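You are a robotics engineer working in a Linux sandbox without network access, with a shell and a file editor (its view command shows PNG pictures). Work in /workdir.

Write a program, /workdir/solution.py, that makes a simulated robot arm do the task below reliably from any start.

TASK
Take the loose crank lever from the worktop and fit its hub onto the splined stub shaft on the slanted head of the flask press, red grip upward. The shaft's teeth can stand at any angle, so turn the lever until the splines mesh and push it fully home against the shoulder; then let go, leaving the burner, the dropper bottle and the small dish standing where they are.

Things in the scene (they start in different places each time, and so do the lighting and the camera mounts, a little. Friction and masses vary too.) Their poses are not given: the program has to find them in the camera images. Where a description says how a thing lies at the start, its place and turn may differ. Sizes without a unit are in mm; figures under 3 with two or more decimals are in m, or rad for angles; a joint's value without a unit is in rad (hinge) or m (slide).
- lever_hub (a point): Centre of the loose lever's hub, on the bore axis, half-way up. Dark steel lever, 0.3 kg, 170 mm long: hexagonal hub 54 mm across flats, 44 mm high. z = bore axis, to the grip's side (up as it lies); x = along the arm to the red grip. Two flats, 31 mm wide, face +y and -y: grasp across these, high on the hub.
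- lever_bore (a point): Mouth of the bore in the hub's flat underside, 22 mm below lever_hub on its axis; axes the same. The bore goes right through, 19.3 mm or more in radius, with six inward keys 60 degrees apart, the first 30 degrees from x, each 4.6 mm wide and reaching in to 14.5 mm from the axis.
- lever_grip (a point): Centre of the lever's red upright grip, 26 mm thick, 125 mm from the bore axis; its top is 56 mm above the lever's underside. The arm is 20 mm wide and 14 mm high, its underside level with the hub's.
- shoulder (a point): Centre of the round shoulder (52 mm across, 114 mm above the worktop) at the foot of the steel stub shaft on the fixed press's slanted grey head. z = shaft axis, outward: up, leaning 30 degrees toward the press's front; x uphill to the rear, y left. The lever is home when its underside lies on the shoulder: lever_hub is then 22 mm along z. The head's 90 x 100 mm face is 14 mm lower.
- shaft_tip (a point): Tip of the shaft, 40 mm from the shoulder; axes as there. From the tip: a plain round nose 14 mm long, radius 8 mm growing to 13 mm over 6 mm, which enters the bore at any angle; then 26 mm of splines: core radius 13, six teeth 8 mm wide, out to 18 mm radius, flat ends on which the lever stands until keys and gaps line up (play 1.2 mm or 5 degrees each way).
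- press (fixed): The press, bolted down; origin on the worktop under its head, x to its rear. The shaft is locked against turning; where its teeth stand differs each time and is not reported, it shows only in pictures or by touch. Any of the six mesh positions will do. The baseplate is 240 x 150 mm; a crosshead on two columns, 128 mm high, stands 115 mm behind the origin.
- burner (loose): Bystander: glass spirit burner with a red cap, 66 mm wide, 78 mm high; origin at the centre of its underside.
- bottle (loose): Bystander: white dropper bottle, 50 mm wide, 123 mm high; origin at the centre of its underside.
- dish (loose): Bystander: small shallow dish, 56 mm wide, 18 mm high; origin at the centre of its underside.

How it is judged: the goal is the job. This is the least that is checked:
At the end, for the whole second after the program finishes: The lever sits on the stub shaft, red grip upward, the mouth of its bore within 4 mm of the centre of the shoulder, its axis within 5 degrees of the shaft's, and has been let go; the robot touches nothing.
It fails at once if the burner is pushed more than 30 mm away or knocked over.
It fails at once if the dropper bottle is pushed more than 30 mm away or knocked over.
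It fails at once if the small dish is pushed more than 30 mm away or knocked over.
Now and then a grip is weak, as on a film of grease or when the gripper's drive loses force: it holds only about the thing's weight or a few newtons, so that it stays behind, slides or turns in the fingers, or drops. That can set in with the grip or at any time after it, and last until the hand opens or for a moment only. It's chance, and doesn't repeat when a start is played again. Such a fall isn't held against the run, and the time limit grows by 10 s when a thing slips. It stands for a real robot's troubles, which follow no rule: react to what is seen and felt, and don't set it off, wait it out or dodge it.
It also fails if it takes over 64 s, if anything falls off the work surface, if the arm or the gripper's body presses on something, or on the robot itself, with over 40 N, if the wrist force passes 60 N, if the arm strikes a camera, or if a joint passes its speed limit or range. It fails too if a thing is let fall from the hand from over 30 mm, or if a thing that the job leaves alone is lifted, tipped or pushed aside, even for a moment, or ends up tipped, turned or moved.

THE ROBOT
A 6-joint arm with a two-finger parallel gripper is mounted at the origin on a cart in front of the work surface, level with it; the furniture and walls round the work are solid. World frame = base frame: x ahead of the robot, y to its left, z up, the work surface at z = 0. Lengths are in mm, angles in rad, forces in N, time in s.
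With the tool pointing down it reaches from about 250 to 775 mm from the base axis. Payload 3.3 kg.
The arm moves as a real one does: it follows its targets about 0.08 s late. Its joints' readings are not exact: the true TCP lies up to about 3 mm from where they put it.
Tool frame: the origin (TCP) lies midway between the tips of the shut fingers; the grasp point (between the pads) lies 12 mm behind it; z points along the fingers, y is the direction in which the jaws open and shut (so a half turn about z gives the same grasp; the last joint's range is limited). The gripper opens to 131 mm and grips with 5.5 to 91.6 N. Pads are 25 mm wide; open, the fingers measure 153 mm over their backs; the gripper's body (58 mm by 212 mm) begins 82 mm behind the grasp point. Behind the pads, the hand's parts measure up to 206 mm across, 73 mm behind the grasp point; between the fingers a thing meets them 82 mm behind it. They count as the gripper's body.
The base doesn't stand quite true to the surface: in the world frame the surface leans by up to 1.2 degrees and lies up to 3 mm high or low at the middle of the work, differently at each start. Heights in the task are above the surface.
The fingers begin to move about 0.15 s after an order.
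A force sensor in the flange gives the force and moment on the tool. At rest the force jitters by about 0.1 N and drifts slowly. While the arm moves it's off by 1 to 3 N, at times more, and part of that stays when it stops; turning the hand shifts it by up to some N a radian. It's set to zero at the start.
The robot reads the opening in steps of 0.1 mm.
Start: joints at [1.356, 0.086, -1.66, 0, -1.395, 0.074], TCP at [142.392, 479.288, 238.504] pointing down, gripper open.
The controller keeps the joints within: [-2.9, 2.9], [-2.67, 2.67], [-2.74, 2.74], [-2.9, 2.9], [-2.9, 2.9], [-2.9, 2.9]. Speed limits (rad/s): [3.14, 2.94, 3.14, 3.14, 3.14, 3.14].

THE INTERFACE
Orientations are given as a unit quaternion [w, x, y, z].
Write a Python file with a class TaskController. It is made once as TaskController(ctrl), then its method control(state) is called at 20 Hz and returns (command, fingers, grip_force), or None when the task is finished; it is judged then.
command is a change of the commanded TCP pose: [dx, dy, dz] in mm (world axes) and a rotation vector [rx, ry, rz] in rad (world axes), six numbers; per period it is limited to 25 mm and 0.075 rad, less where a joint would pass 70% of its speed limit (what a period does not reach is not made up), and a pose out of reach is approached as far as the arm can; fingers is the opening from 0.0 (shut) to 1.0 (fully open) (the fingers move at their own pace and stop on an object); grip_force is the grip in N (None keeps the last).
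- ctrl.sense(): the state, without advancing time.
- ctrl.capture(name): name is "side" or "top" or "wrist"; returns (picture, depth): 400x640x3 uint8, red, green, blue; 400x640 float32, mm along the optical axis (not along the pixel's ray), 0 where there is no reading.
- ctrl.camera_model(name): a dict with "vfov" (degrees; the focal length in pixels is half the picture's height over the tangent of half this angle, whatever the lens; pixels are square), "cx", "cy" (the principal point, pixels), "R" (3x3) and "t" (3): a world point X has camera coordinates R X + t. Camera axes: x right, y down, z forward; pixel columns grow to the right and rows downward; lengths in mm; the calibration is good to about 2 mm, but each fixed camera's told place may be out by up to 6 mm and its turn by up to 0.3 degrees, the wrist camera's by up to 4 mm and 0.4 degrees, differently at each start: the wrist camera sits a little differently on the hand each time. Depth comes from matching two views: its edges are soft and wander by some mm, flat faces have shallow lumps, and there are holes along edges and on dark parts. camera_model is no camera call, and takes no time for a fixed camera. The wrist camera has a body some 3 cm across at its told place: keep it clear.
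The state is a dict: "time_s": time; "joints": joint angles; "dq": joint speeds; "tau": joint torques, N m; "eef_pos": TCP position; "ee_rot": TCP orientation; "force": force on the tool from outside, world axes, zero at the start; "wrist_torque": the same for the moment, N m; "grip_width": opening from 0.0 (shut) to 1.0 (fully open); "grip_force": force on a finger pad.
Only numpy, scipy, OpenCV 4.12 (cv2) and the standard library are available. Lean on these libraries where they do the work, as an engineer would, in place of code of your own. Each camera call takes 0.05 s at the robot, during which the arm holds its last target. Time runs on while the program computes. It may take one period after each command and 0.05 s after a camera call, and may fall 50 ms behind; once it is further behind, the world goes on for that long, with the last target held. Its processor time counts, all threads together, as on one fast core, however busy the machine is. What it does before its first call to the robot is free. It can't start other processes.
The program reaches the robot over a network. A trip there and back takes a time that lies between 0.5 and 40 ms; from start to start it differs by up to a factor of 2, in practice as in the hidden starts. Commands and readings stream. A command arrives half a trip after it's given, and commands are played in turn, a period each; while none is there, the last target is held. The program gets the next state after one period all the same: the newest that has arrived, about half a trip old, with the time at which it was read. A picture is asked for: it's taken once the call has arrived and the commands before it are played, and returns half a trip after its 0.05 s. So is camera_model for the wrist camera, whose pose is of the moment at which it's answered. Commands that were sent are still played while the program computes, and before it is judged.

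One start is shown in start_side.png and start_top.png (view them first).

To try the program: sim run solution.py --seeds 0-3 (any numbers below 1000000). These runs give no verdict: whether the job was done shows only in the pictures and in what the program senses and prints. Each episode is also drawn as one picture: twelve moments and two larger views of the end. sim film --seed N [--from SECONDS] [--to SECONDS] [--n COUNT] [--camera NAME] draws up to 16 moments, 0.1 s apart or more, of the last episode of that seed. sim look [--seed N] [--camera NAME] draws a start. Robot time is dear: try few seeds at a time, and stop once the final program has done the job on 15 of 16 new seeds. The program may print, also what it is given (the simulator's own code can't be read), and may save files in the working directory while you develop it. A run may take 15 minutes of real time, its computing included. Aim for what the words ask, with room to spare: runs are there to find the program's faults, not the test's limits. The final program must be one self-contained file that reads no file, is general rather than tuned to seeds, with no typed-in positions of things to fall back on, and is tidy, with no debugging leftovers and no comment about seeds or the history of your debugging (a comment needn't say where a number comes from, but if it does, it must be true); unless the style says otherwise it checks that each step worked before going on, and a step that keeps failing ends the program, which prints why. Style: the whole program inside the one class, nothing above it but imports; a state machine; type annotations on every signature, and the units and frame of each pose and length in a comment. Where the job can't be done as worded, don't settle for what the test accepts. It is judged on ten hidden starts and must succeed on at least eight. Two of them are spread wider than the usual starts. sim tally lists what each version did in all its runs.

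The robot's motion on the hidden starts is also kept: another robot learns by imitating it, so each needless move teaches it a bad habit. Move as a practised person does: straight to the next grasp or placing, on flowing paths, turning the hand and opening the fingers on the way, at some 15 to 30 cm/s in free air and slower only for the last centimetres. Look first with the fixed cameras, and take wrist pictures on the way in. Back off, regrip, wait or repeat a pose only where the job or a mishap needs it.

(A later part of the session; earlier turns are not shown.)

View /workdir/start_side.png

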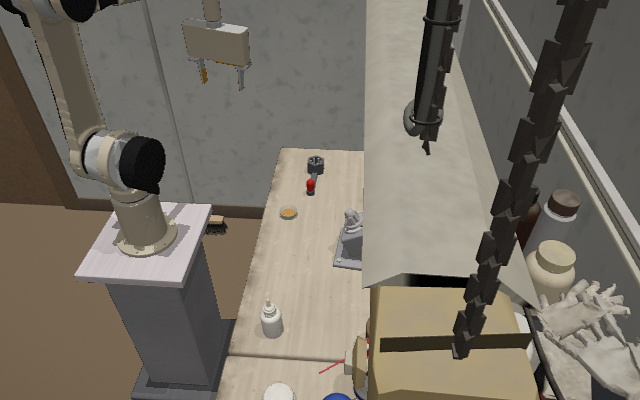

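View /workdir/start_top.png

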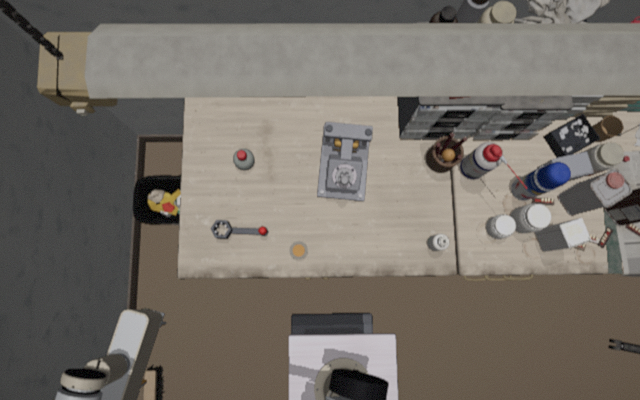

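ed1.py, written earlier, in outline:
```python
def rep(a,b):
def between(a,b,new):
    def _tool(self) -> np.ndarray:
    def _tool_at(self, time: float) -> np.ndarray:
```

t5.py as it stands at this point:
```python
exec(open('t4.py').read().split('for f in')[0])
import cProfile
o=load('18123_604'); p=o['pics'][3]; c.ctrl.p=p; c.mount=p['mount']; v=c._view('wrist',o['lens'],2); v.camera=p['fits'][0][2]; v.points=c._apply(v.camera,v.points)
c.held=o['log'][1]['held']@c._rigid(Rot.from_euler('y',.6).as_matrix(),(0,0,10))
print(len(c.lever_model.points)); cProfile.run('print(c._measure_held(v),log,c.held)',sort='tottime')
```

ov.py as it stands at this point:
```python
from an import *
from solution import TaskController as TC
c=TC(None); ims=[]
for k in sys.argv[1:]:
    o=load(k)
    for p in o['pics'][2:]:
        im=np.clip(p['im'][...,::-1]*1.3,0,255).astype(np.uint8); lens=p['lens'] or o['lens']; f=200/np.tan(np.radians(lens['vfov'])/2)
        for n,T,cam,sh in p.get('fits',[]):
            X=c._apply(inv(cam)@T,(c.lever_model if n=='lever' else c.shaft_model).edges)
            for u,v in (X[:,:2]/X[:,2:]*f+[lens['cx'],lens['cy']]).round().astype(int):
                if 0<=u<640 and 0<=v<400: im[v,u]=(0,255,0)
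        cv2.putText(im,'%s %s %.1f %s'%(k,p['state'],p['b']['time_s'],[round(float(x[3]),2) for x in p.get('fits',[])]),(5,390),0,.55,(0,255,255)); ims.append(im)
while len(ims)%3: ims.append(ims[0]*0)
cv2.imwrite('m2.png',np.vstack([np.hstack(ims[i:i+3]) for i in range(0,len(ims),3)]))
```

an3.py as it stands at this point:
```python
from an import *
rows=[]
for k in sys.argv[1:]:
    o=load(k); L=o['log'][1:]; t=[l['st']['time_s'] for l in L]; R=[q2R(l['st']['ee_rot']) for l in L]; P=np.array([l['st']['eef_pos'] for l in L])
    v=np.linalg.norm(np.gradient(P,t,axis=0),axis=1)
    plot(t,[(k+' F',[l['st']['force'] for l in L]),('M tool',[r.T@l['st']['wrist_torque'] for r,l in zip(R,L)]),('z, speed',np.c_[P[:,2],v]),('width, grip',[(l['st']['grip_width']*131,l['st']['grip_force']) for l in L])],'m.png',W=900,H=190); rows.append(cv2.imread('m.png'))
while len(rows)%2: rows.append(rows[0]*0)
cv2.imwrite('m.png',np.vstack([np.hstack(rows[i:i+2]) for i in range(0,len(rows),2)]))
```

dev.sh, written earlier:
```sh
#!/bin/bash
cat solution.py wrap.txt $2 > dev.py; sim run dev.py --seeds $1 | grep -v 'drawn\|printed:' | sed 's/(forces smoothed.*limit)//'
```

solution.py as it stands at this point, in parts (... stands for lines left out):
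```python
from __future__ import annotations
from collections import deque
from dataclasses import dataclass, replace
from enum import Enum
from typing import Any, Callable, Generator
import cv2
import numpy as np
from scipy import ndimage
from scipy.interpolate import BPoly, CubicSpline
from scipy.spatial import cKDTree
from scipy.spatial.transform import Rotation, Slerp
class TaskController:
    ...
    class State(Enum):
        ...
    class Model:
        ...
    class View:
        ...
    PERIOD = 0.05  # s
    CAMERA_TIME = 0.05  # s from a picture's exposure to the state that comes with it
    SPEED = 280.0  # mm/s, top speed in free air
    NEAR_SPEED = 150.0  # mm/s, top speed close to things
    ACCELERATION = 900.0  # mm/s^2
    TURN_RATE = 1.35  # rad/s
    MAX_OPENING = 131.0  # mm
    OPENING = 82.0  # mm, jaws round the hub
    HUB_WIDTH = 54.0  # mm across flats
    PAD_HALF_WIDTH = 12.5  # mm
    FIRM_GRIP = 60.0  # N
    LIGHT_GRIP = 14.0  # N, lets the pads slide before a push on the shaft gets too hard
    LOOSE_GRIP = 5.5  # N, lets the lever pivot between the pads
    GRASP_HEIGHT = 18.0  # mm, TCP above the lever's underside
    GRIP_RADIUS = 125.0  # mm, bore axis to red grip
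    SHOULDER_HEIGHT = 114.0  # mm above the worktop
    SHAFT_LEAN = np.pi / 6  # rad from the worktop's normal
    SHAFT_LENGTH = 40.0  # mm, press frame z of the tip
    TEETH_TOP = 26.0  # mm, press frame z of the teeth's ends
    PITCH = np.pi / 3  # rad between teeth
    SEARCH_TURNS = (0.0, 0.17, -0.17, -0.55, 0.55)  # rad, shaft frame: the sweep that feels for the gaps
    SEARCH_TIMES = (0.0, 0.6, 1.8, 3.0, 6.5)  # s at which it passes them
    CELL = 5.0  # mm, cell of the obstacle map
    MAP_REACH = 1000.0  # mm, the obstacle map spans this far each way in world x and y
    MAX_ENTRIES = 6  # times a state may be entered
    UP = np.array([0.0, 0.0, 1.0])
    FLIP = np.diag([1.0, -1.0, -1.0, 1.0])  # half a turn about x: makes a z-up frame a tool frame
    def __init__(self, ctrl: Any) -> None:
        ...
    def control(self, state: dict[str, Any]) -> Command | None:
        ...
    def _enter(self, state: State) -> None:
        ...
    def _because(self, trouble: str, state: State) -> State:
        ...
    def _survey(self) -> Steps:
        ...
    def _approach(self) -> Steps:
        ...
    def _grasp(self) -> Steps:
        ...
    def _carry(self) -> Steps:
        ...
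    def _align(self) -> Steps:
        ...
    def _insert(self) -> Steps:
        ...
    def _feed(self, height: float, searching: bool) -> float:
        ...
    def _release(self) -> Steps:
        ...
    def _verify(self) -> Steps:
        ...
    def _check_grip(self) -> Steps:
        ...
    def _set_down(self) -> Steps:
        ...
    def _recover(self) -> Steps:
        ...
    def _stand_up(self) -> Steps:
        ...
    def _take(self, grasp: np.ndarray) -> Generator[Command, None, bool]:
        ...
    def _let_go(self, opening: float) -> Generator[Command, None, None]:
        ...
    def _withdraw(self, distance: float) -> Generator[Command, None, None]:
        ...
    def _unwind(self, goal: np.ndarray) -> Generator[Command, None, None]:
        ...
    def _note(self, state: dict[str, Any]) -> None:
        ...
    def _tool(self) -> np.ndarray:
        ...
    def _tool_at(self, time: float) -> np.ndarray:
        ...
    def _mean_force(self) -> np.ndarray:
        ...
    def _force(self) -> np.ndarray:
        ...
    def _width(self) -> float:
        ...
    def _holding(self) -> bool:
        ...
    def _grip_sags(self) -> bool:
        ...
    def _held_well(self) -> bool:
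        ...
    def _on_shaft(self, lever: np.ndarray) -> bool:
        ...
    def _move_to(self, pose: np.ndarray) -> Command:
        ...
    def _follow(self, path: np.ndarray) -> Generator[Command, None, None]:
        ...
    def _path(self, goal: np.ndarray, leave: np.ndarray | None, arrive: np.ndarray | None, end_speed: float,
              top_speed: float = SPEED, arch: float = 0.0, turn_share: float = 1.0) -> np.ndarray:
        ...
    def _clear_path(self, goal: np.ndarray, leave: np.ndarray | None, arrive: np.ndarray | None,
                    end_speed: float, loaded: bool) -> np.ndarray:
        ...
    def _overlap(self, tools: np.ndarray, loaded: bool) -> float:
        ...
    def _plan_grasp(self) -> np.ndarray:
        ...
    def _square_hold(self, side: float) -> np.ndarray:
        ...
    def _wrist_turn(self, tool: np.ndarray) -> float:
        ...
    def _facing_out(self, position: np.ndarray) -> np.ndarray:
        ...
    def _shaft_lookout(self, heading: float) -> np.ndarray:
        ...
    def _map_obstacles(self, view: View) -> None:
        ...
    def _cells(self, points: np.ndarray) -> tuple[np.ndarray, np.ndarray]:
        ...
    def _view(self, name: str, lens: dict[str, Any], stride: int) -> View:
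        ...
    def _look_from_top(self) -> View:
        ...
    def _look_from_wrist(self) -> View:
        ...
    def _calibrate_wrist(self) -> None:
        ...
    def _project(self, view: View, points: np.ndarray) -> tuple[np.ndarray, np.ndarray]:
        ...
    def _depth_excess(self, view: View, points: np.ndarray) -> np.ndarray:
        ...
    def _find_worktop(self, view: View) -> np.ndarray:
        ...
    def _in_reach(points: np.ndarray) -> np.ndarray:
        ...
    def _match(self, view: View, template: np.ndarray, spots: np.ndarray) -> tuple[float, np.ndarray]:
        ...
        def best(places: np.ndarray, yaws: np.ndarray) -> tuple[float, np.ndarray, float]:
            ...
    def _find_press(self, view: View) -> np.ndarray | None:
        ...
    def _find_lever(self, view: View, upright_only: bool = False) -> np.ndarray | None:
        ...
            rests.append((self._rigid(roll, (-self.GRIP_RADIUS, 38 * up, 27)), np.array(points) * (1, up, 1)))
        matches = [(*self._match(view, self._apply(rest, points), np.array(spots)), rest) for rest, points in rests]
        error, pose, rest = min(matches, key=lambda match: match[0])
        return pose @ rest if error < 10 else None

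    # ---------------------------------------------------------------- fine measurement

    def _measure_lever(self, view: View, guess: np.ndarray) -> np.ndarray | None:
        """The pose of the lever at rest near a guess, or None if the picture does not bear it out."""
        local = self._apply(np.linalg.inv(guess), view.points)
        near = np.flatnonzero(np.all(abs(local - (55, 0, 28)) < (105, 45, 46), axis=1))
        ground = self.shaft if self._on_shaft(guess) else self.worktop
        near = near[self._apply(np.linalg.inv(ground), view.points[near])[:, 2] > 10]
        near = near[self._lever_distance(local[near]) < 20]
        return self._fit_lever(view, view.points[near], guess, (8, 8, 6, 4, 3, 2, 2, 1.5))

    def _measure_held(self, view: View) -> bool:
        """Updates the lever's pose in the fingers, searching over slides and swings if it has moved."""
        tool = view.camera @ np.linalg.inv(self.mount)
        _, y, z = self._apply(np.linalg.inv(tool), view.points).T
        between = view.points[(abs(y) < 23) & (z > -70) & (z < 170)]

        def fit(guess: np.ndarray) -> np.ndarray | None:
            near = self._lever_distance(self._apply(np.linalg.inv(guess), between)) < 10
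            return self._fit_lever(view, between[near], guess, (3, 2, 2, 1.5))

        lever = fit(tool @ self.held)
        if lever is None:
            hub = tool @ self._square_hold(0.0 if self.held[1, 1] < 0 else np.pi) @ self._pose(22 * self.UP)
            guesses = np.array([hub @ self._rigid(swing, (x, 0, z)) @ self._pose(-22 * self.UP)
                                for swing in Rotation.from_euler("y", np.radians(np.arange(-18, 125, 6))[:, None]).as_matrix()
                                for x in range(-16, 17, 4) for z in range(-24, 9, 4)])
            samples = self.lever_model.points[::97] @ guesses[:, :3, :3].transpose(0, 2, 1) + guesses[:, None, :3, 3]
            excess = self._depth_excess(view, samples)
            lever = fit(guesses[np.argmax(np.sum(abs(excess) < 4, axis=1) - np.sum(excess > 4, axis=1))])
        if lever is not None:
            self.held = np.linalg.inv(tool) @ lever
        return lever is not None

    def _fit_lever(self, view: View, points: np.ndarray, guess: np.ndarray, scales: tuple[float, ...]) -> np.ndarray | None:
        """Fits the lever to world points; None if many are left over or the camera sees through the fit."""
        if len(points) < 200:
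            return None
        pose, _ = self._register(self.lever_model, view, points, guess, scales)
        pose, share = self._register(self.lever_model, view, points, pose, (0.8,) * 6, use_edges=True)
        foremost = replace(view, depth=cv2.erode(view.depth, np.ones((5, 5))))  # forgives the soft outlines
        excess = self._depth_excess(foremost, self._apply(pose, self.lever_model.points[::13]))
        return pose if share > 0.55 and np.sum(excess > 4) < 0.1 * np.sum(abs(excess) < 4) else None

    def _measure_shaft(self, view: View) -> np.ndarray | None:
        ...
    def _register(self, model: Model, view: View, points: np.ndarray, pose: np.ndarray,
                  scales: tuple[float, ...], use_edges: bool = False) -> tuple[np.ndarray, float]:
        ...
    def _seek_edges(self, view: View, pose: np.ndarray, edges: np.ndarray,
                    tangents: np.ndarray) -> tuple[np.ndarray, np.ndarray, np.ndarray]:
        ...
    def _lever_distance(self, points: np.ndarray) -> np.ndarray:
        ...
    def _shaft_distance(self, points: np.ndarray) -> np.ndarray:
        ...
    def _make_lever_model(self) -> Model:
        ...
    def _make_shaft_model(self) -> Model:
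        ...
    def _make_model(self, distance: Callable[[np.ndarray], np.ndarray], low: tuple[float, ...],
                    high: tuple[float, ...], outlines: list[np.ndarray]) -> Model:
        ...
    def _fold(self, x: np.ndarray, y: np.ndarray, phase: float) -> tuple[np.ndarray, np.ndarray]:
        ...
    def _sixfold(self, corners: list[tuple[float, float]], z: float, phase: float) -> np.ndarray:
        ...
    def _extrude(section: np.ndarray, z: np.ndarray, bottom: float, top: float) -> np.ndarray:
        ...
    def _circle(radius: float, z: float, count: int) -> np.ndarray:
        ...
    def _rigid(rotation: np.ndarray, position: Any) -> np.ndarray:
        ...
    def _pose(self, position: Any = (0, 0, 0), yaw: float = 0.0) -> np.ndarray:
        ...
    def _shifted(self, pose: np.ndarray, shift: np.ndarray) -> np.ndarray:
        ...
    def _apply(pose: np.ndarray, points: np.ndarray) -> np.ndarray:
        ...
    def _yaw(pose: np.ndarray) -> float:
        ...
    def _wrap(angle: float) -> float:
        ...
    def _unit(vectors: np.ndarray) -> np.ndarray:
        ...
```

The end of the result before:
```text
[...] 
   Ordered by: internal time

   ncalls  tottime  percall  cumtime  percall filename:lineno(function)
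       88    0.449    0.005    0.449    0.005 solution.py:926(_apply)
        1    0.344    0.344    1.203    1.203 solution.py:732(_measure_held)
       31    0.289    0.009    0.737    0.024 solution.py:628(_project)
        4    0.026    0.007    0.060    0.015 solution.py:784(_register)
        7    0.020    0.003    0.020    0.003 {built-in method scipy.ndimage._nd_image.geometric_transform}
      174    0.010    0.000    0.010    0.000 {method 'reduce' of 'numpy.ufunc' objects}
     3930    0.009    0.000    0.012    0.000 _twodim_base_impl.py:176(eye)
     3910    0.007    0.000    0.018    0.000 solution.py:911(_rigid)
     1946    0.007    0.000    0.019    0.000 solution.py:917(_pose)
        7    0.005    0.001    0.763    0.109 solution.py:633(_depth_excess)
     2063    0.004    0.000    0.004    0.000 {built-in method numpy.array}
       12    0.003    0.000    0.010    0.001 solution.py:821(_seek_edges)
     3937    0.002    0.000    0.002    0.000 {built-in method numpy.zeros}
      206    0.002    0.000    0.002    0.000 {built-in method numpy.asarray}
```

```bash
cd /workdir; python3 - <<'E'
import ed1
from ed1 import *
between("            guesses = np.array([hub","        if lever is not None:\n            self.held",'''            slides = np.mgrid[-16:17:4, 0:1, -24:9:4].reshape(3, -1).T  # hub frame, mm
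            guesses = []
            for swing in Rotation.from_euler("y", np.radians(np.arange(-18, 125, 6))[:, None]).as_matrix():
                samples = (self.lever_model.points[::97] - 22 * self.UP) @ swing.T + slides[:, None]
                excess = self._depth_excess(view, self._apply(hub, samples))
                score = np.sum(abs(excess) < 4, axis=1) - np.sum(excess > 4, axis=1)
                guesses.append((score.max(), hub @ self._rigid(swing, slides[score.argmax()]) @ self._pose(-22 * self.UP)))
            lever = fit(max(guesses, key=lambda guess: guess[0])[1])
''')
open('solution.py','w').write(ed1.s)
E
OMP_NUM_THREADS=1 python3 t5.py | head -8; wc -l solution.py; grep -c "def " solution.py; grep "def " solution.py | sort | uniq -d; ./dev.sh 24-35
```

```text
20673
True [(0.13, 1.86), (0.87, 0.02)] [[ 1.     0.002  0.001  0.478]
 [ 0.002 -1.    -0.004  0.056]
 [ 0.001  0.004 -1.    18.033]
 [ 0.     0.     0.     1.   ]]
         9974 function calls (9954 primitive calls) in 0.106 seconds

   Ordered by: internal time
943 solution.py
78
seed 24: ran (10.0 s, 0.48 s of it while the program computed)
  peaks : {'wrist_N': 27.7, 'joint_speed': 0.3}
    Lever fitted.
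    APPROACH@0.0 GRASP@2.1 CARRY@3.4 ALIGN@5.0 INSERT@5.8 RELEASE@7.6 VERIFY@8.5 DONE@8.6
    held [  0.34  -0.16 -17.71] [-0.47 -0.03 -0.18] final [-0.3   0.58  0.24] [ 0.07 -0.02 -0.28] shares [0.75, 0.87, 0.82, 0.74] head 0 d/r_18571_525.pkl
seed 25: ran (11.11 s, 0.45 s of it while the program computed)
  peaks : {'wrist_N': 14.24, 'joint_speed': 0.55}
    5.3 s: felt the lever slip
    Lever fitted.
    APPROACH@0.0 GRASP@2.4 CARRY@3.5 ALIGN@5.0 CHECK_GRIP@5.3 CARRY@5.5 ALIGN@5.8 INSERT@6.8 RELEASE@8.8 VERIFY@9.7 DONE@9.8
    held [ -6.18   0.34 -18.66] [0.06 7.28 0.21] final [-0.4   1.03 -0.02] [ 0.21 -0.    0.01] shares [0.74, 0.86, 0.82, 0.84, 0.83, 0.78, 0.68] head 0 d/r_18576_565.pkl
seed 26: ran (10.32 s, 0.39 s of it while the program computed)
  peaks : {'wrist_N': 15.9, 'joint_speed': 0.38}
    Lever fitted.
    APPROACH@0.0 GRASP@2.5 CARRY@3.7 ALIGN@5.5 INSERT@6.3 RELEASE@8.0 VERIFY@8.9 DONE@9.0
    held [  0.64   0.24 -16.94] [-179.74   -0.16   -0.22] final [ 0.36 -0.44  0.72] [ 0.48  0.16 -0.23] shares [0.72, 0.9, 0.81, 0.68] head -30 d/r_18569_517.pkl
seed 27: ran (15.53 s, 0.65 s of it while the program computed)
  peaks : {'wrist_N': 11.15, 'joint_speed': 0.47}
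    4.1 s: felt the lever slip or knock
    4.6 s: the grip is not good enough to go on
    Lever fitted.
    APPROACH@0.0 GRASP@2.7 CARRY@3.9 CHECK_GRIP@4.1 SET_DOWN@4.6 RECOVER@5.7 APPROACH@6.7 GRASP@6.9 CARRY@8.2 ALIGN@10.1 INSERT@11.0 RELEASE@13.1 VERIFY@14.0 DONE@14.1
    held [ -0.95   0.08 -17.41] [179.95  -0.29   0.13] final [ 0.22 -0.71 -0.52] [-0.05  0.18 -0.05] shares [0.79, 0.85, 0.81, 0.79, 0.9, 0.84, 0.7] head 0 d/r_18589_673.pkl
seed 28: ran (11.0 s, 0.2 s of it while the program computed)
  peaks : {'wrist_N': 8.87, 'joint_speed': 0.55}
    Lever fitted.
    APPROACH@0.0 GRASP@2.2 CARRY@3.4 ALIGN@5.6 INSERT@6.6 RELEASE@8.7 VERIFY@9.6 DONE@9.7
    held [ -1.3   -0.18 -17.69] [-0.22  0.28 -0.38] final [-0.81 -0.75 -0.36] [-0.42  0.08 -0.71] shares [0.75, 0.87, 0.81, 0.72] head 0 d/r_18593_681.pkl
seed 29: ran (10.56 s, 0.19 s of it while the program computed)
  peaks : {'wrist_N': 7.71, 'joint_speed': 0.34}
    Lever fitted.
    APPROACH@0.0 GRASP@2.3 CARRY@3.4 ALIGN@5.4 INSERT@6.3 RELEASE@8.1 VERIFY@9.0 DONE@9.2
    held [ -0.52   0.05 -17.26] [-179.9    -0.24    0.08] final [ 1.23 -0.38  0.38] [ 0.98 -0.08 -0.11] shares [0.68, 0.91, 0.81, 0.69] head 0 d/r_18598_460.pkl
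seed 30: ran (10.4 s, 0.16 s of it while the program computed)
  peaks : {'wrist_N': 8.72, 'joint_speed': 0.38}
    Lever fitted.
    APPROACH@0.0 GRASP@2.2 CARRY@3.4 ALIGN@5.4 INSERT@6.1 RELEASE@8.0 VERIFY@8.9 DONE@9.0
    held [ -0.84  -0.12 -17.08] [-0.26  0.14 -0.41] final [-0.91  1.66  0.58] [-0.32  0.09  0.17] shares [0.78, 0.85, 0.82, 0.72] head 0 d/r_18605_483.pkl
seed 31: ran (10.01 s, 0.31 s of it while the program computed)
  peaks : {'wrist_N': 13.25, 'joint_speed': 0.24}
    Lever fitted.
    APPROACH@0.0 GRASP@2.2 CARRY@3.5 ALIGN@4.8 INSERT@5.6 RELEASE@7.6 VERIFY@8.5 DONE@8.6
    held [  4.89  -0.26 -18.77] [179.54   6.7    0.46] final [-0.12 -0.94  0.01] [-0.15 -0.09  0.2 ] shares [0.81, 0.93, 0.83, 0.73] head 0 d/r_18613_618.pkl
seed 32: ran (10.02 s, 0.16 s of it while the program computed)
  peaks : {'wrist_N': 15.12, 'joint_speed': 0.31}
    Lever fitted.
    APPROACH@0.0 GRASP@2.2 CARRY@3.5 ALIGN@4.7 INSERT@5.6 RELEASE@7.6 VERIFY@8.5 DONE@8.7
    held [ -0.02   0.13 -17.43] [-0.07  0.02  0.09] final [-0.36  1.86  0.27] [-0.21  0.19  0.26] shares [0.7, 0.86, 0.83, 0.73] head 0 d/r_18619_567.pkl
seed 33: ran (9.97 s, 0.15 s of it while the program computed)
  peaks : {'wrist_N': 25.75, 'joint_speed': 0.38}
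    Lever fitted.
    APPROACH@0.0 GRASP@2.0 CARRY@3.2 ALIGN@4.9 INSERT@5.6 RELEASE@7.6 VERIFY@8.5 DONE@8.7
    held [  0.1    0.11 -17.43] [-0.39 -0.02 -0.23] final [-0.48  1.52  0.2 ] [ 0.12 -0.01  0.03] shares [0.76, 0.88, 0.79, 0.75] head 0 d/r_18626_499.pkl
seed 34: ran (10.21 s, 0.16 s of it while the program computed)
  peaks : {'wrist_N': 18.94, 'joint_speed': 0.45}
    Lever fitted.
    APPROACH@0.0 GRASP@2.2 CARRY@3.4 ALIGN@5.3 INSERT@6.0 RELEASE@7.9 VERIFY@8.8 DONE@8.9
    held [  0.08  -0.37 -17.52] [-0.07  0.13 -0.56] final [-0.74  0.81 -0.1 ] [-0.13 -0.31 -0.3 ] shares [0.69, 0.87, 0.82, 0.71] head 0 d/r_18630_491.pkl
seed 35: ran (11.37 s, 0.26 s of it while the program computed)
  peaks : {'wrist_N': 24.99, 'joint_speed': 0.44}
    2.0 s: the lever is not where it was expected
    2.9 s: the lever is not where it was expected
    Lever fitted.
    APPROACH@0.0 RECOVER@2.0 APPROACH@2.5 RECOVER@2.9 APPROACH@3.4 GRASP@3.7 CARRY@5.0 ALIGN@6.3 INSERT@7.2 RELEASE@9.0 VERIFY@9.9 DONE@10.1
    held [  0.84   0.37 -17.34] [-179.78    0.36   -0.22] final [ 0.75 -0.78  0.64] [ 0.5   0.18 -0.11] shares [0.43, 0.41, 0.44, 0.42, 0.79, 0.91, 0.81, 0.69] head 0 d/r_18637_481.pkl
12 run
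```

```bash
cd /workdir; python3 ov.py 18637_481 18589_673; python3 an3.py 18589_673 18576_565 18613_618 18571_525
```

View /workdir/m2.png

View /workdir/m.png

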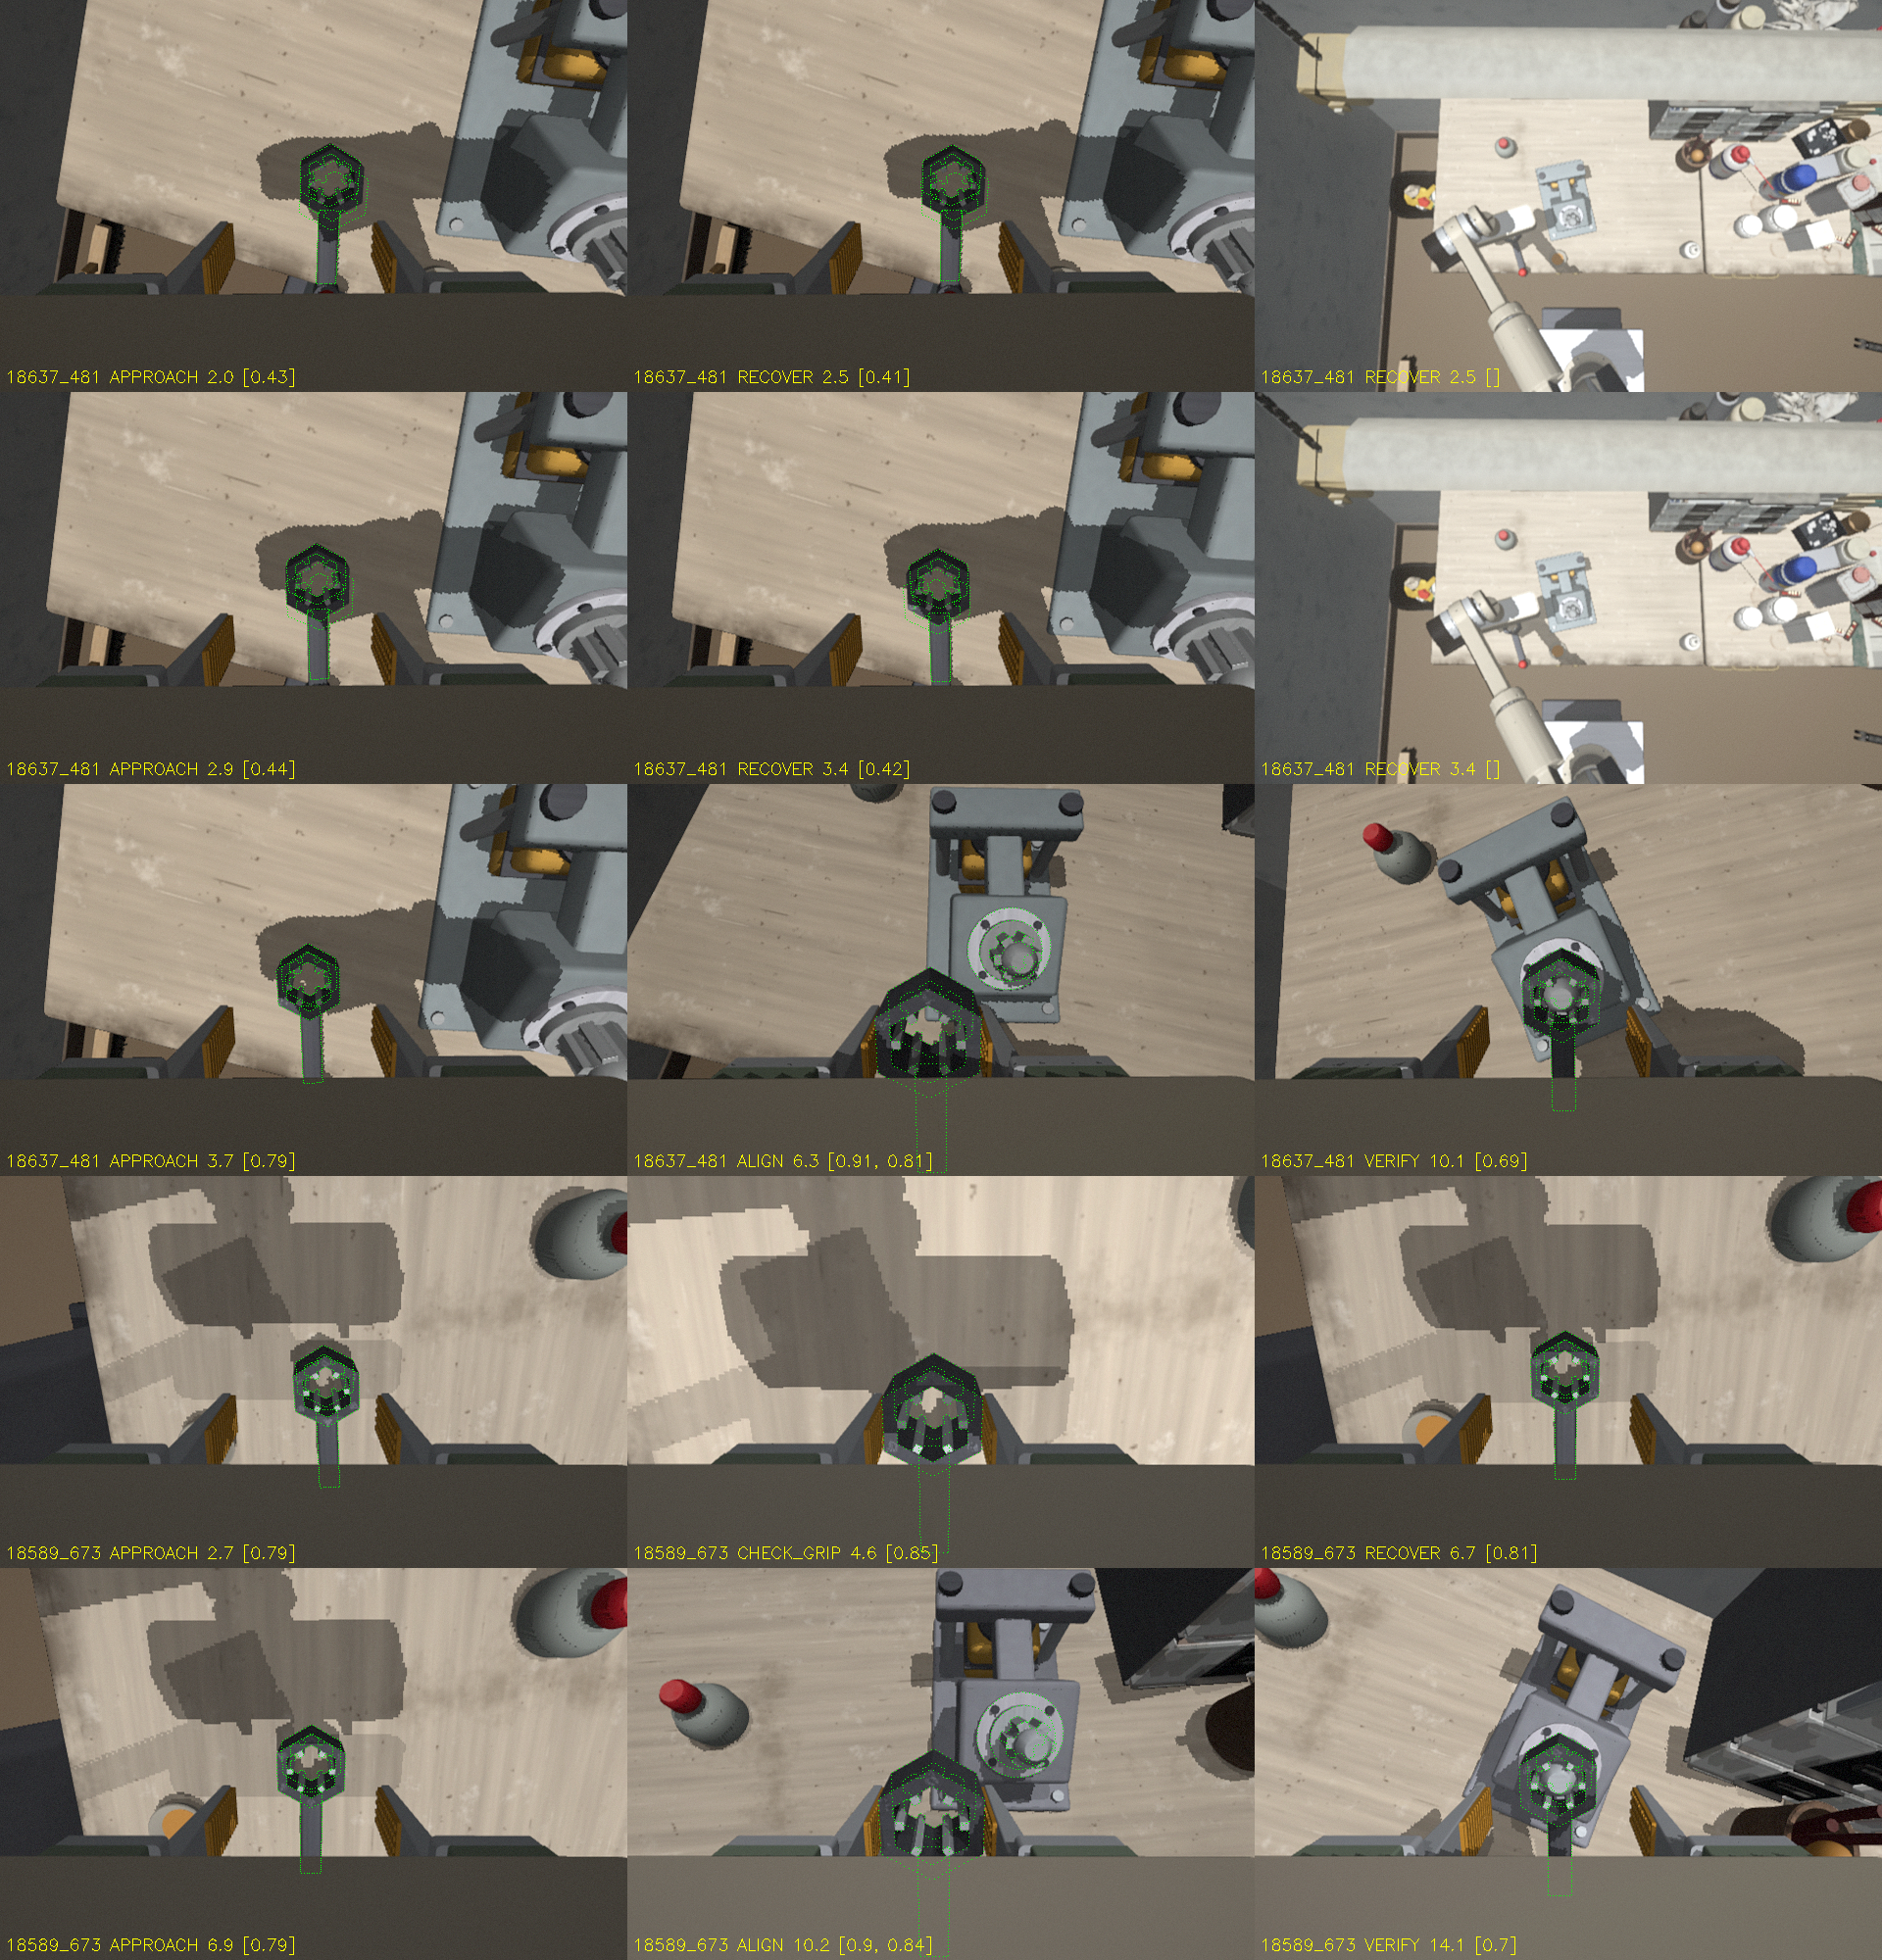

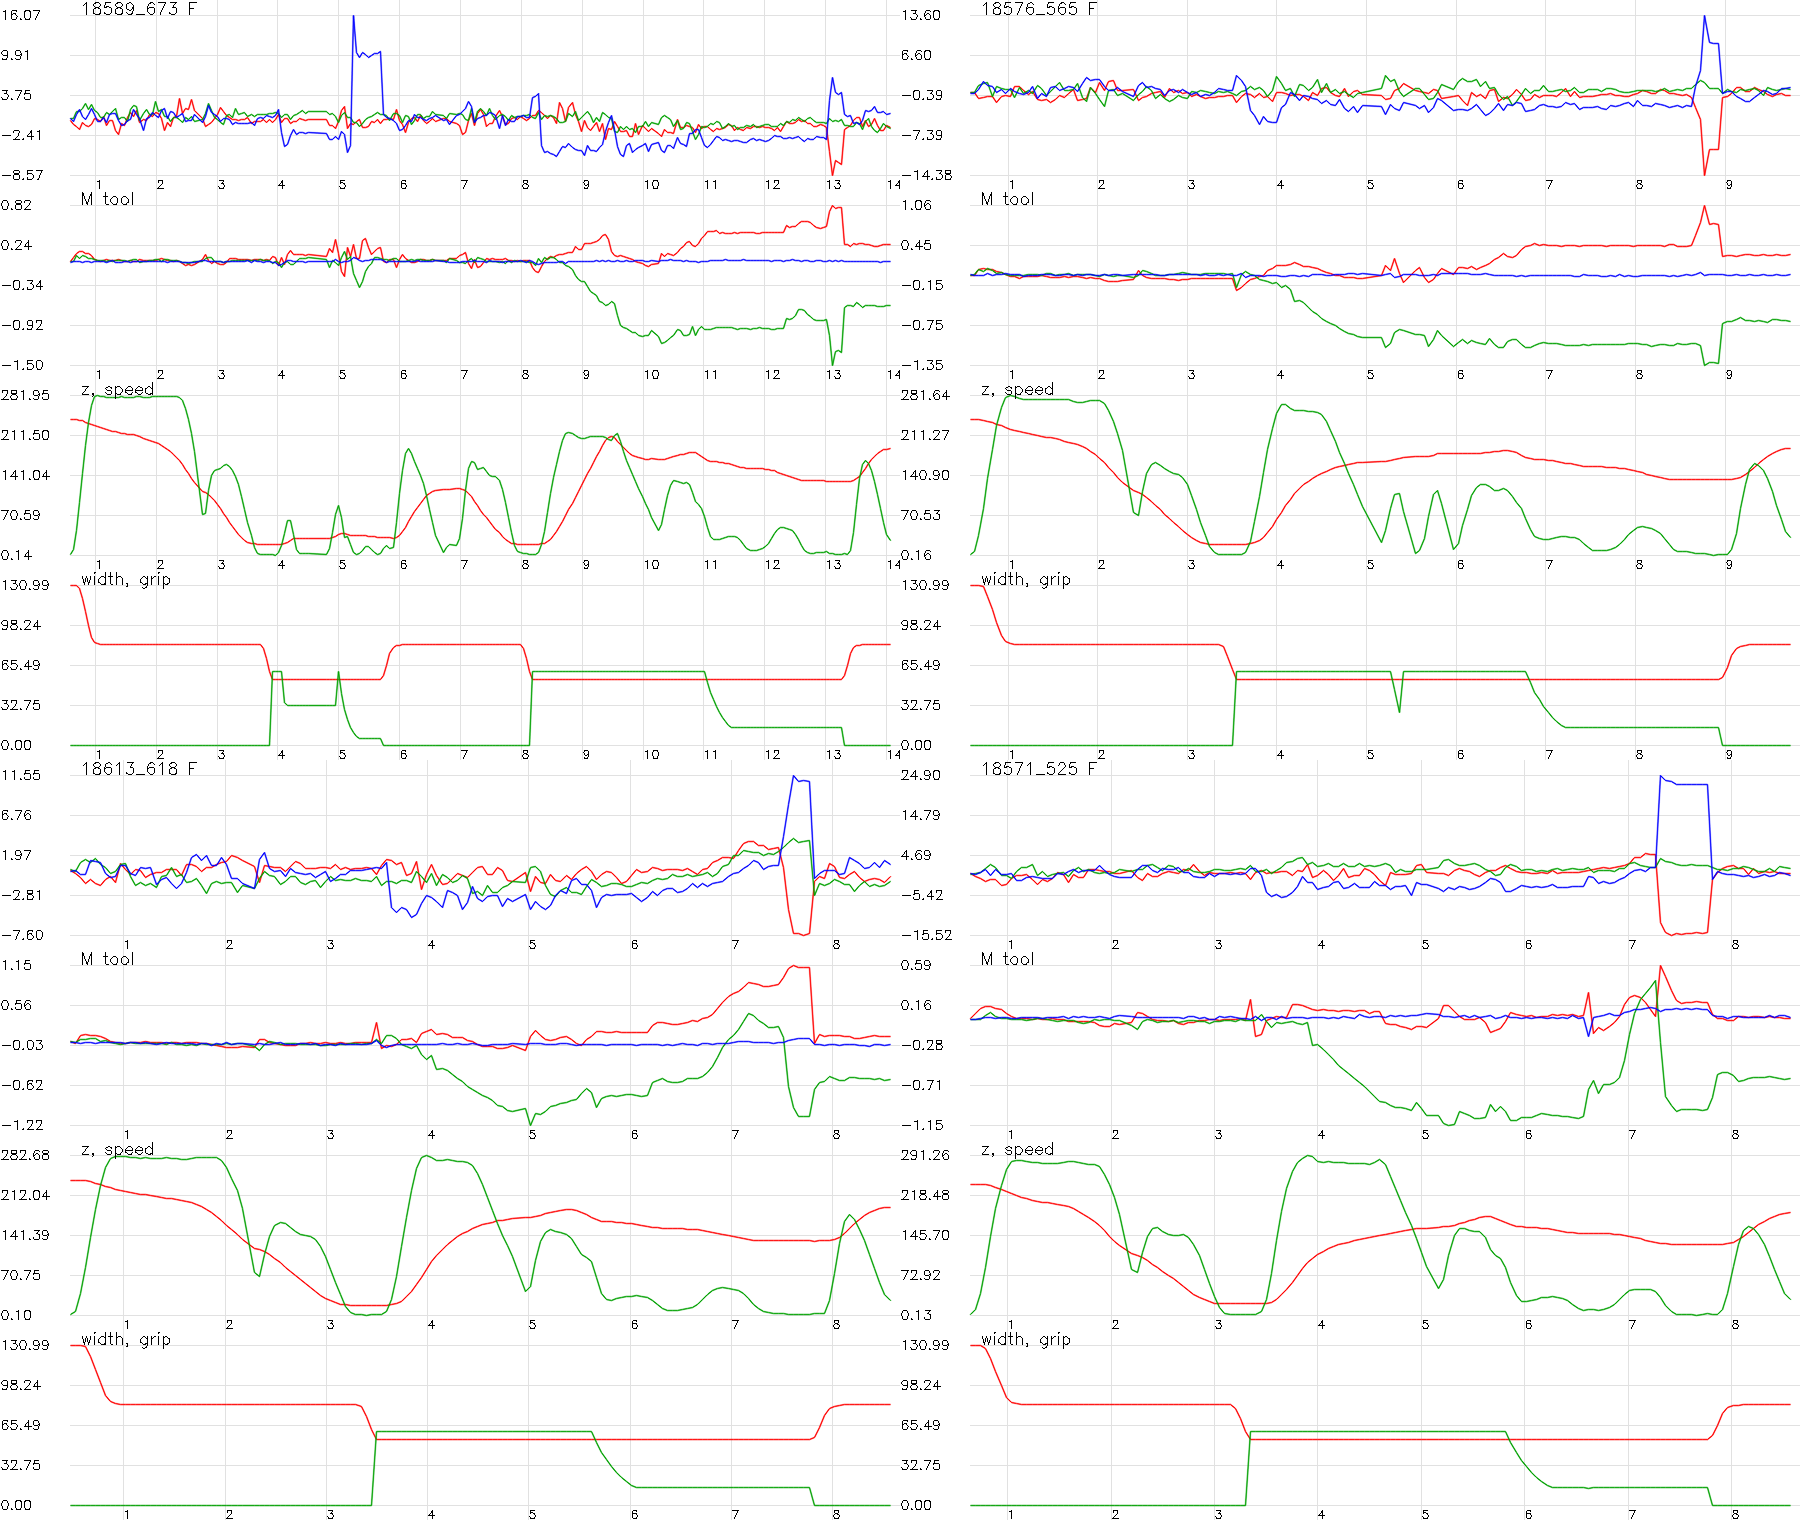

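```bash
cd /workdir; python3 - <<'E'
import ed1
from ed1 import *
between("            slides = np.mgrid[-16:17:4, 0:1","        if lever is not None:\n            self.held",'''            slides = np.mgrid[-16:17:4, 0:1, -24:9:4].reshape(3, -1).T @ hub[:3, :3].T
            swings = Rotation.from_euler("y", np.radians(np.arange(-18, 125, 6))[:, None]).as_matrix()
            guesses = [self._best_slide(view, hub @ self._rigid(swing, -22 * swing[:, 2]), slides) for swing in swings]
            lever = fit(max(guesses, key=lambda guess: guess[0])[1])
''')
rep('''    def _fit_lever(''','''    def _best_slide(self, view: View, lever: np.ndarray, slides: np.ndarray) -> tuple[float, np.ndarray]:
        """Of a lever pose moved by each slide (world frame, mm), the one the depth picture bears out best, and its score."""
        eye = self._apply(np.linalg.inv(lever), view.camera[:3, 3])
        points, normals = self.lever_model.points[::29], self.lever_model.normals[::29]
        points = points[np.sum(self._unit(eye - points) * normals, axis=1) > 0.3]
        excess = self._depth_excess(view, self._apply(lever, points) + slides[:, None])
        score = np.sum(abs(excess) < 4, axis=1) - np.sum(excess > 4, axis=1)
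        return score.max(), self._shifted(lever, slides[score.argmax()])

    def _fit_lever(''')
rep('''        local = self._apply(np.linalg.inv(guess), view.points)
        near = np.flatnonzero''','''        _, guess = self._best_slide(view, guess, np.mgrid[-16:17:4, -16:17:4, -9:10:4.5].reshape(3, -1).T @ guess[:3, :3].T)
        local = self._apply(np.linalg.inv(guess), view.points)
        near = np.flatnonzero''')
rep("self._lever_distance(local[near]) < 20]","self._lever_distance(local[near]) < 12]")
rep("guess, (8, 8, 6, 4, 3, 2, 2, 1.5))","guess)")
rep("guess, (3, 2, 2, 1.5))","guess)")
rep(", guess: np.ndarray, scales: tuple[float, ...]) -> np.ndarray | None",", guess: np.ndarray) -> np.ndarray | None")
rep("points, guess, scales)","points, guess, (3, 3, 2, 2, 1.5))")
open('solution.py','w').write(ed1.s)
E
cat > t6.py <<'E'
exec(open('t4.py').read().split('for f in')[0])
rng=np.random.default_rng(0); seen=set(); D=[]
for f in sorted(glob.glob('d/r_*')):
    o=pickle.load(open(f,'rb')); c.worktop=o['worktop']; L=o['log']; l0=L[0]['lever']; key=tuple((l0[:2,3]//15))+tuple(L[0]['press'][:2,3]//15)
    if key in seen: continue
    seen.add(key); p=o['pics'][2]
    c.ctrl.p=p; c.mount=p['mount']; v=c._view('wrist',o['lens'],2); v.camera=p['fits'][0][2]; v.points=c._apply(v.camera,v.points); c.shaft=L[0]['press']; t=time.time(); log.clear()
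    l=c._measure_lever(v,l0); t=time.time()-t; ok=0
    for k in range(10):
        r=c._measure_lever(v,l@c._pose(rng.uniform(-1,1,3)*[16,16,8],rng.uniform(-.12,.12))); ok+=r is not None and np.linalg.norm((r-l)[:3,3])<.7
    tp=o['pics'][1]; c.ctrl.p=tp; c.ctrl.camera_model=lambda n: tp['lens']; top=c._look_from_top(); H=c._apply(inv(c.worktop@np.eye(4)),top.points)[:,2]
    X=c._apply(inv(l0),top.points[(H>9)&(H<400)]); X=X[c._lever_distance(X)>15]
    box=lambda hx,hy,z: np.hypot(np.maximum(abs(X[:,0])-hx,0),np.maximum(abs(X[:,1])-hy,0))[X[:,2]>z].min()
    dl,dp=(l-l0)[:3,3],(L[-1]['shaft']-L[0]['press'])[:3,3]; D.append(np.r_[dl,dp]); z=np.array([x['target'][2,3] for x in L if x['state']=='CARRY'])
    print(f[4:13],'lever',l0[:2,3].round(),'%4.0f'%np.degrees(c._yaw(l0)),'press',L[0]['press'][:2,3].round(),'%3.0f'%np.degrees(c._yaw(L[0]['press'])),dl.round(),dp.round(),'ok',ok,log[0],'%.3f'%t,'body %.0f finger %.0f'%(box(29,106,100),box(12,52,9)),'over %.0f'%(z.max()-z[-1]),'ax %.1f'%np.degrees(np.arccos(L[-1]['shaft'][:3,2]@L[0]['press'][:3,2])))
D=np.array(D); print(D.mean(0),D.std(0),(D[:,3:]-D[:,:3]).std(0))
E
OMP_NUM_THREADS=1 python3 t6.py; python3 t5.py | head -6
```

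```text
17806_607 lever [386. 376.]    1 press [608. -26.] -14 [-8. -3.  0.] [-12.  -6.   4.] ok 10 (0.78, 0.01) 0.042 body 106 finger 0 over 0 ax 0.5
17808_562 lever [366. 280.]   30 press [563.  24.]   3 [-2.  0. -5.] [-8.  2. -1.] ok 10 (0.69, 0.01) 0.031 body 83 finger 32 over 0 ax 0.2
17810_660 lever [394. 190.]   55 press [661.  23.]  11 [ 1. -6. -6.] [ -1. -15.  -0.] ok 10 (0.75, 0.02) 0.031 body 173 finger 3 over 0 ax 0.8
17813_446 lever [398. 258.]   21 press [ 447. -137.] -13 [-9. -3. -8.] [-13.   1.  -3.] ok 10 (0.75, 0.02) 0.030 body 131 finger 0 over 0 ax 0.4
17933_524 lever [383. 229.]   35 press [524.  70.]  -3 [-3. -3.  6.] [-4. -2.  6.] ok 10 (0.74, 0.02) 0.032 body 73 finger 0 over 0 ax 2.1
17934_507 lever [465. 346.]  157 press [507. -29.] -11 [ 1. -0.  4.] [-1. -1.  3.] ok 10 (0.78, 0.01) 0.031 body 199 finger 0 over 0 ax 0.4
17935_559 lever [447. 332.] -107 press [559.   9.] -12 [-5. -7. -3.] [-8. -4. -3.] ok 10 (0.81, 0.0) 0.032 body 122 finger 0 over 46 ax 1.4
17938_470 lever [421. 212.]  -55 press [470. -78.]  -1 [-8.  2.  1.] [-11.   5.  -2.] ok 10 (0.78, 0.01) 0.033 body 202 finger 22 over 0 ax 1.0
17957_534 lever [454. 273.]  172 press [ 534. -124.]  -8 [-5. -6. -5.] [-4. -2. -4.] ok 10 (0.77, 0.01) 0.031 body 213 finger 2 over 53 ax 1.1
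17960_454 lever [379. 250.]   49 press [454. -31.]  10 [-3.  4. -2.] [-9.  3. -3.] ok 10 (0.8, 0.04) 0.032 body 123 finger 19 over 0 ax 1.0
17965_483 lever [507. 388.]  -72 press [484. -97.]  10 [-8. -3. -3.] [-16.  -3.  -4.] ok 10 (0.84, 0.0) 0.032 body 163 finger 0 over 0 ax 1.1
17971_621 lever [443. 138.]  -23 press [622. -37.]  -6 [ 5. -0. -7.] [ 2.  1. -5.] ok 10 (0.77, 0.02) 0.031 body 176 finger 20 over 0 ax 1.4
18034_467 lever [504. 335.]  177 press [468.  95.] -11 [-8. -6. -0.] [-10.  -9.  -1.] ok 10 (0.8, 0.01) 0.033 body 95 finger 0 over 0 ax 0.9
18038_473 lever [573. 287.] -140 press [473.  65.]  -9 [-12.  -2.   3.] [-15.  -6.   2.] ok 10 (0.8, 0.02) 0.031 body 72 finger 4 over 0 ax 0.8
18041_670 lever [481. 450.]  -88 press [671. -92.]  14 [ 1. -6. -3.] [-8. -7. -4.] ok 10 (0.82, 0.01) 0.035 body 131 finger 5 over 0 ax 1.6
18058_607 lever [444. 209.]    1 press [608. -73.]  -4 [ 3. -8.  7.] [-8. -7.  6.] ok 10 (0.7, 0.0) 0.033 body 187 finger 3 over 0 ax 0.6
18058_628 lever [453. 274.]  173 press [628. -28.] -14 [-3. -4. -5.] [-7. -7. -5.] ok 10 (0.8, 0.01) 0.032 body 208 finger 36 over 0 ax 0.7
18060_607 lever [389. 350.]  -16 press [608.  -8.]  -6 [-3. -1.  1.] [-7.  1. -2.] ok 10 (0.79, 0.01) 0.031 body 140 finger 0 over 0 ax 1.2
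18062_636 lever [499. 247.]  134 press [636. -27.] -13 [-3. -9.  2.] [-11. -11.   2.] ok 10 (0.76, 0.02) 0.032 body 165 finger 19 over 0 ax 0.3
18123_604 lever [446. 211.]   -1 press [605. -75.]  -5 [  1. -10.   7.] [-5. -5.  6.] ok 10 (0.72, 0.0) 0.031 body 182 finger 3 over 0 ax 0.1
18136_665 lever [477. 450.]  -91 press [665. -92.]  12 [ 5. -6. -3.] [-2. -7. -4.] ok 10 (0.82, 0.01) 0.034 body 128 finger 13 over 0 ax 0.5
18160_580 lever [471. 367.]  120 press [581.  35.] -13 [ -4. -13.  -6.] [ -8. -13.  -6.] ok 10 (0.71, 0.0) 0.046 body 161 finger 12 over 0 ax 0.2
18163_498 lever [468. 345.] -112 press [498.  42.] -14 [-12.  -8.  -4.] [-11. -12.  -4.] ok 10 (0.82, 0.01) 0.033 body 146 finger 12 over 43 ax 0.5
18170_615 lever [510. 384.]  163 press [615. -63.]   3 [-5. -4.  4.] [-8. -0.  3.] ok 10 (0.78, 0.0) 0.031 body 178 finger 11 over 0 ax 0.8
18175_559 lever [447. 200.] -174 press [560. -57.]   2 [-4.  8. -5.] [-7.  4. -7.] ok 9 (0.79, 0.02) 0.049 body 135 finger 28 over 0 ax 0.3
18179_501 lever [577. 186.] -132 press [ 501. -104.] -12 [-5.  3.  2.] [-14.   3.   1.] ok 10 (0.78, 0.01) 0.056 body 113 finger 0 over 45 ax 0.9
18569_517 lever [502. 190.]  161 press [ 517. -177.]   8 [ 3. -7. -1.] [-1. -2. -1.] ok 10 (0.73, 0.0) 0.053 body 171 finger 33 over 0 ax 0.9
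18571_525 lever [431. 312.]   40 press [525. -60.]   0 [  8. -12.   6.] [-2. -6.  5.] ok 10 (0.74, 0.06) 0.051 body 130 finger 0 over 0 ax 0.2
18576_565 lever [404. 173.]   63 press [566. -36.]  -2 [3. 0. 3.] [0. 1. 3.] ok 10 (0.76, 0.01) 0.030 body 122 finger 22 over 1 ax 0.5
18589_673 lever [545. 160.]  -91 press [673. -32.]  -6 [-7. -0.  1.] [-11.  -3.   0.] ok 10 (0.8, 0.01) 0.032 body 88 finger 2 over 39 ax 0.4
18593_681 lever [483. 239.]  102 press [681. 135.] -12 [ -6. -10.  -4.] [ -4. -10.  -5.] ok 10 (0.75, 0.02) 0.033 body 104 finger 0 over 0 ax 0.8
18598_460 lever [567. 299.]  180 press [461. -96.]  -2 [ 0. -3.  7.] [-9.  5.  6.] ok 10 (0.7, 0.02) 0.031 body 129 finger 8 over 0 ax 1.9
18605_483 lever [541. 288.]   78 press [ 483. -129.]   4 [ 1. -1. -1.] [ 1.  3. -1.] ok 10 (0.76, 0.05) 0.031 body 154 finger 7 over 0 ax 0.6
18613_618 lever [452. 205.] -151 press [619.  -4.]   2 [-11.  -3.  -4.] [-9. -7. -5.] ok 9 (0.81, 0.0) 0.029 body 122 finger 12 over 0 ax 1.8
18619_567 lever [438. 206.]  -22 press [567.  -7.]  -5 [ -3. -13.  -5.] [ -8. -17.  -6.] ok 10 (0.72, 0.0) 0.028 body 152 finger 10 over 0 ax 0.2
18626_499 lever [483. 320.]   71 press [499. -22.]  -5 [-4. -3. -1.] [-7. -0. -2.] ok 10 (0.76, 0.03) 0.033 body 147 finger 29 over 0 ax 1.1
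18630_491 lever [484. 219.]   98 press [492.   5.]   3 [-2.  7.  7.] [-4.  4.  5.] ok 10 (0.71, 0.03) 0.034 body 125 finger 0 over 43 ax 1.0
18637_481 lever [438. 245.] -162 press [482.  59.]  13 [-1. -0. -9.] [ -3.  -0. -11.] ok 9 (0.77, 0.03) 0.033 body 33 finger 15 over 0 ax 0.2
[-2.994 -3.625 -0.774 -6.876 -3.39  -0.933] [4.795 4.917 4.515 4.503 5.704 4.192] [3.095 3.535 1.896]
20673
True [(0.36, 1.24), (0.87, 0.02)] [[ 1.     0.002  0.001  0.484]
 [ 0.002 -1.    -0.004  0.055]
 [ 0.001  0.004 -1.    18.044]
 [ 0.     0.     0.     1.   ]]
         11380 function calls (11360 primitive calls) in 0.103 seconds
```

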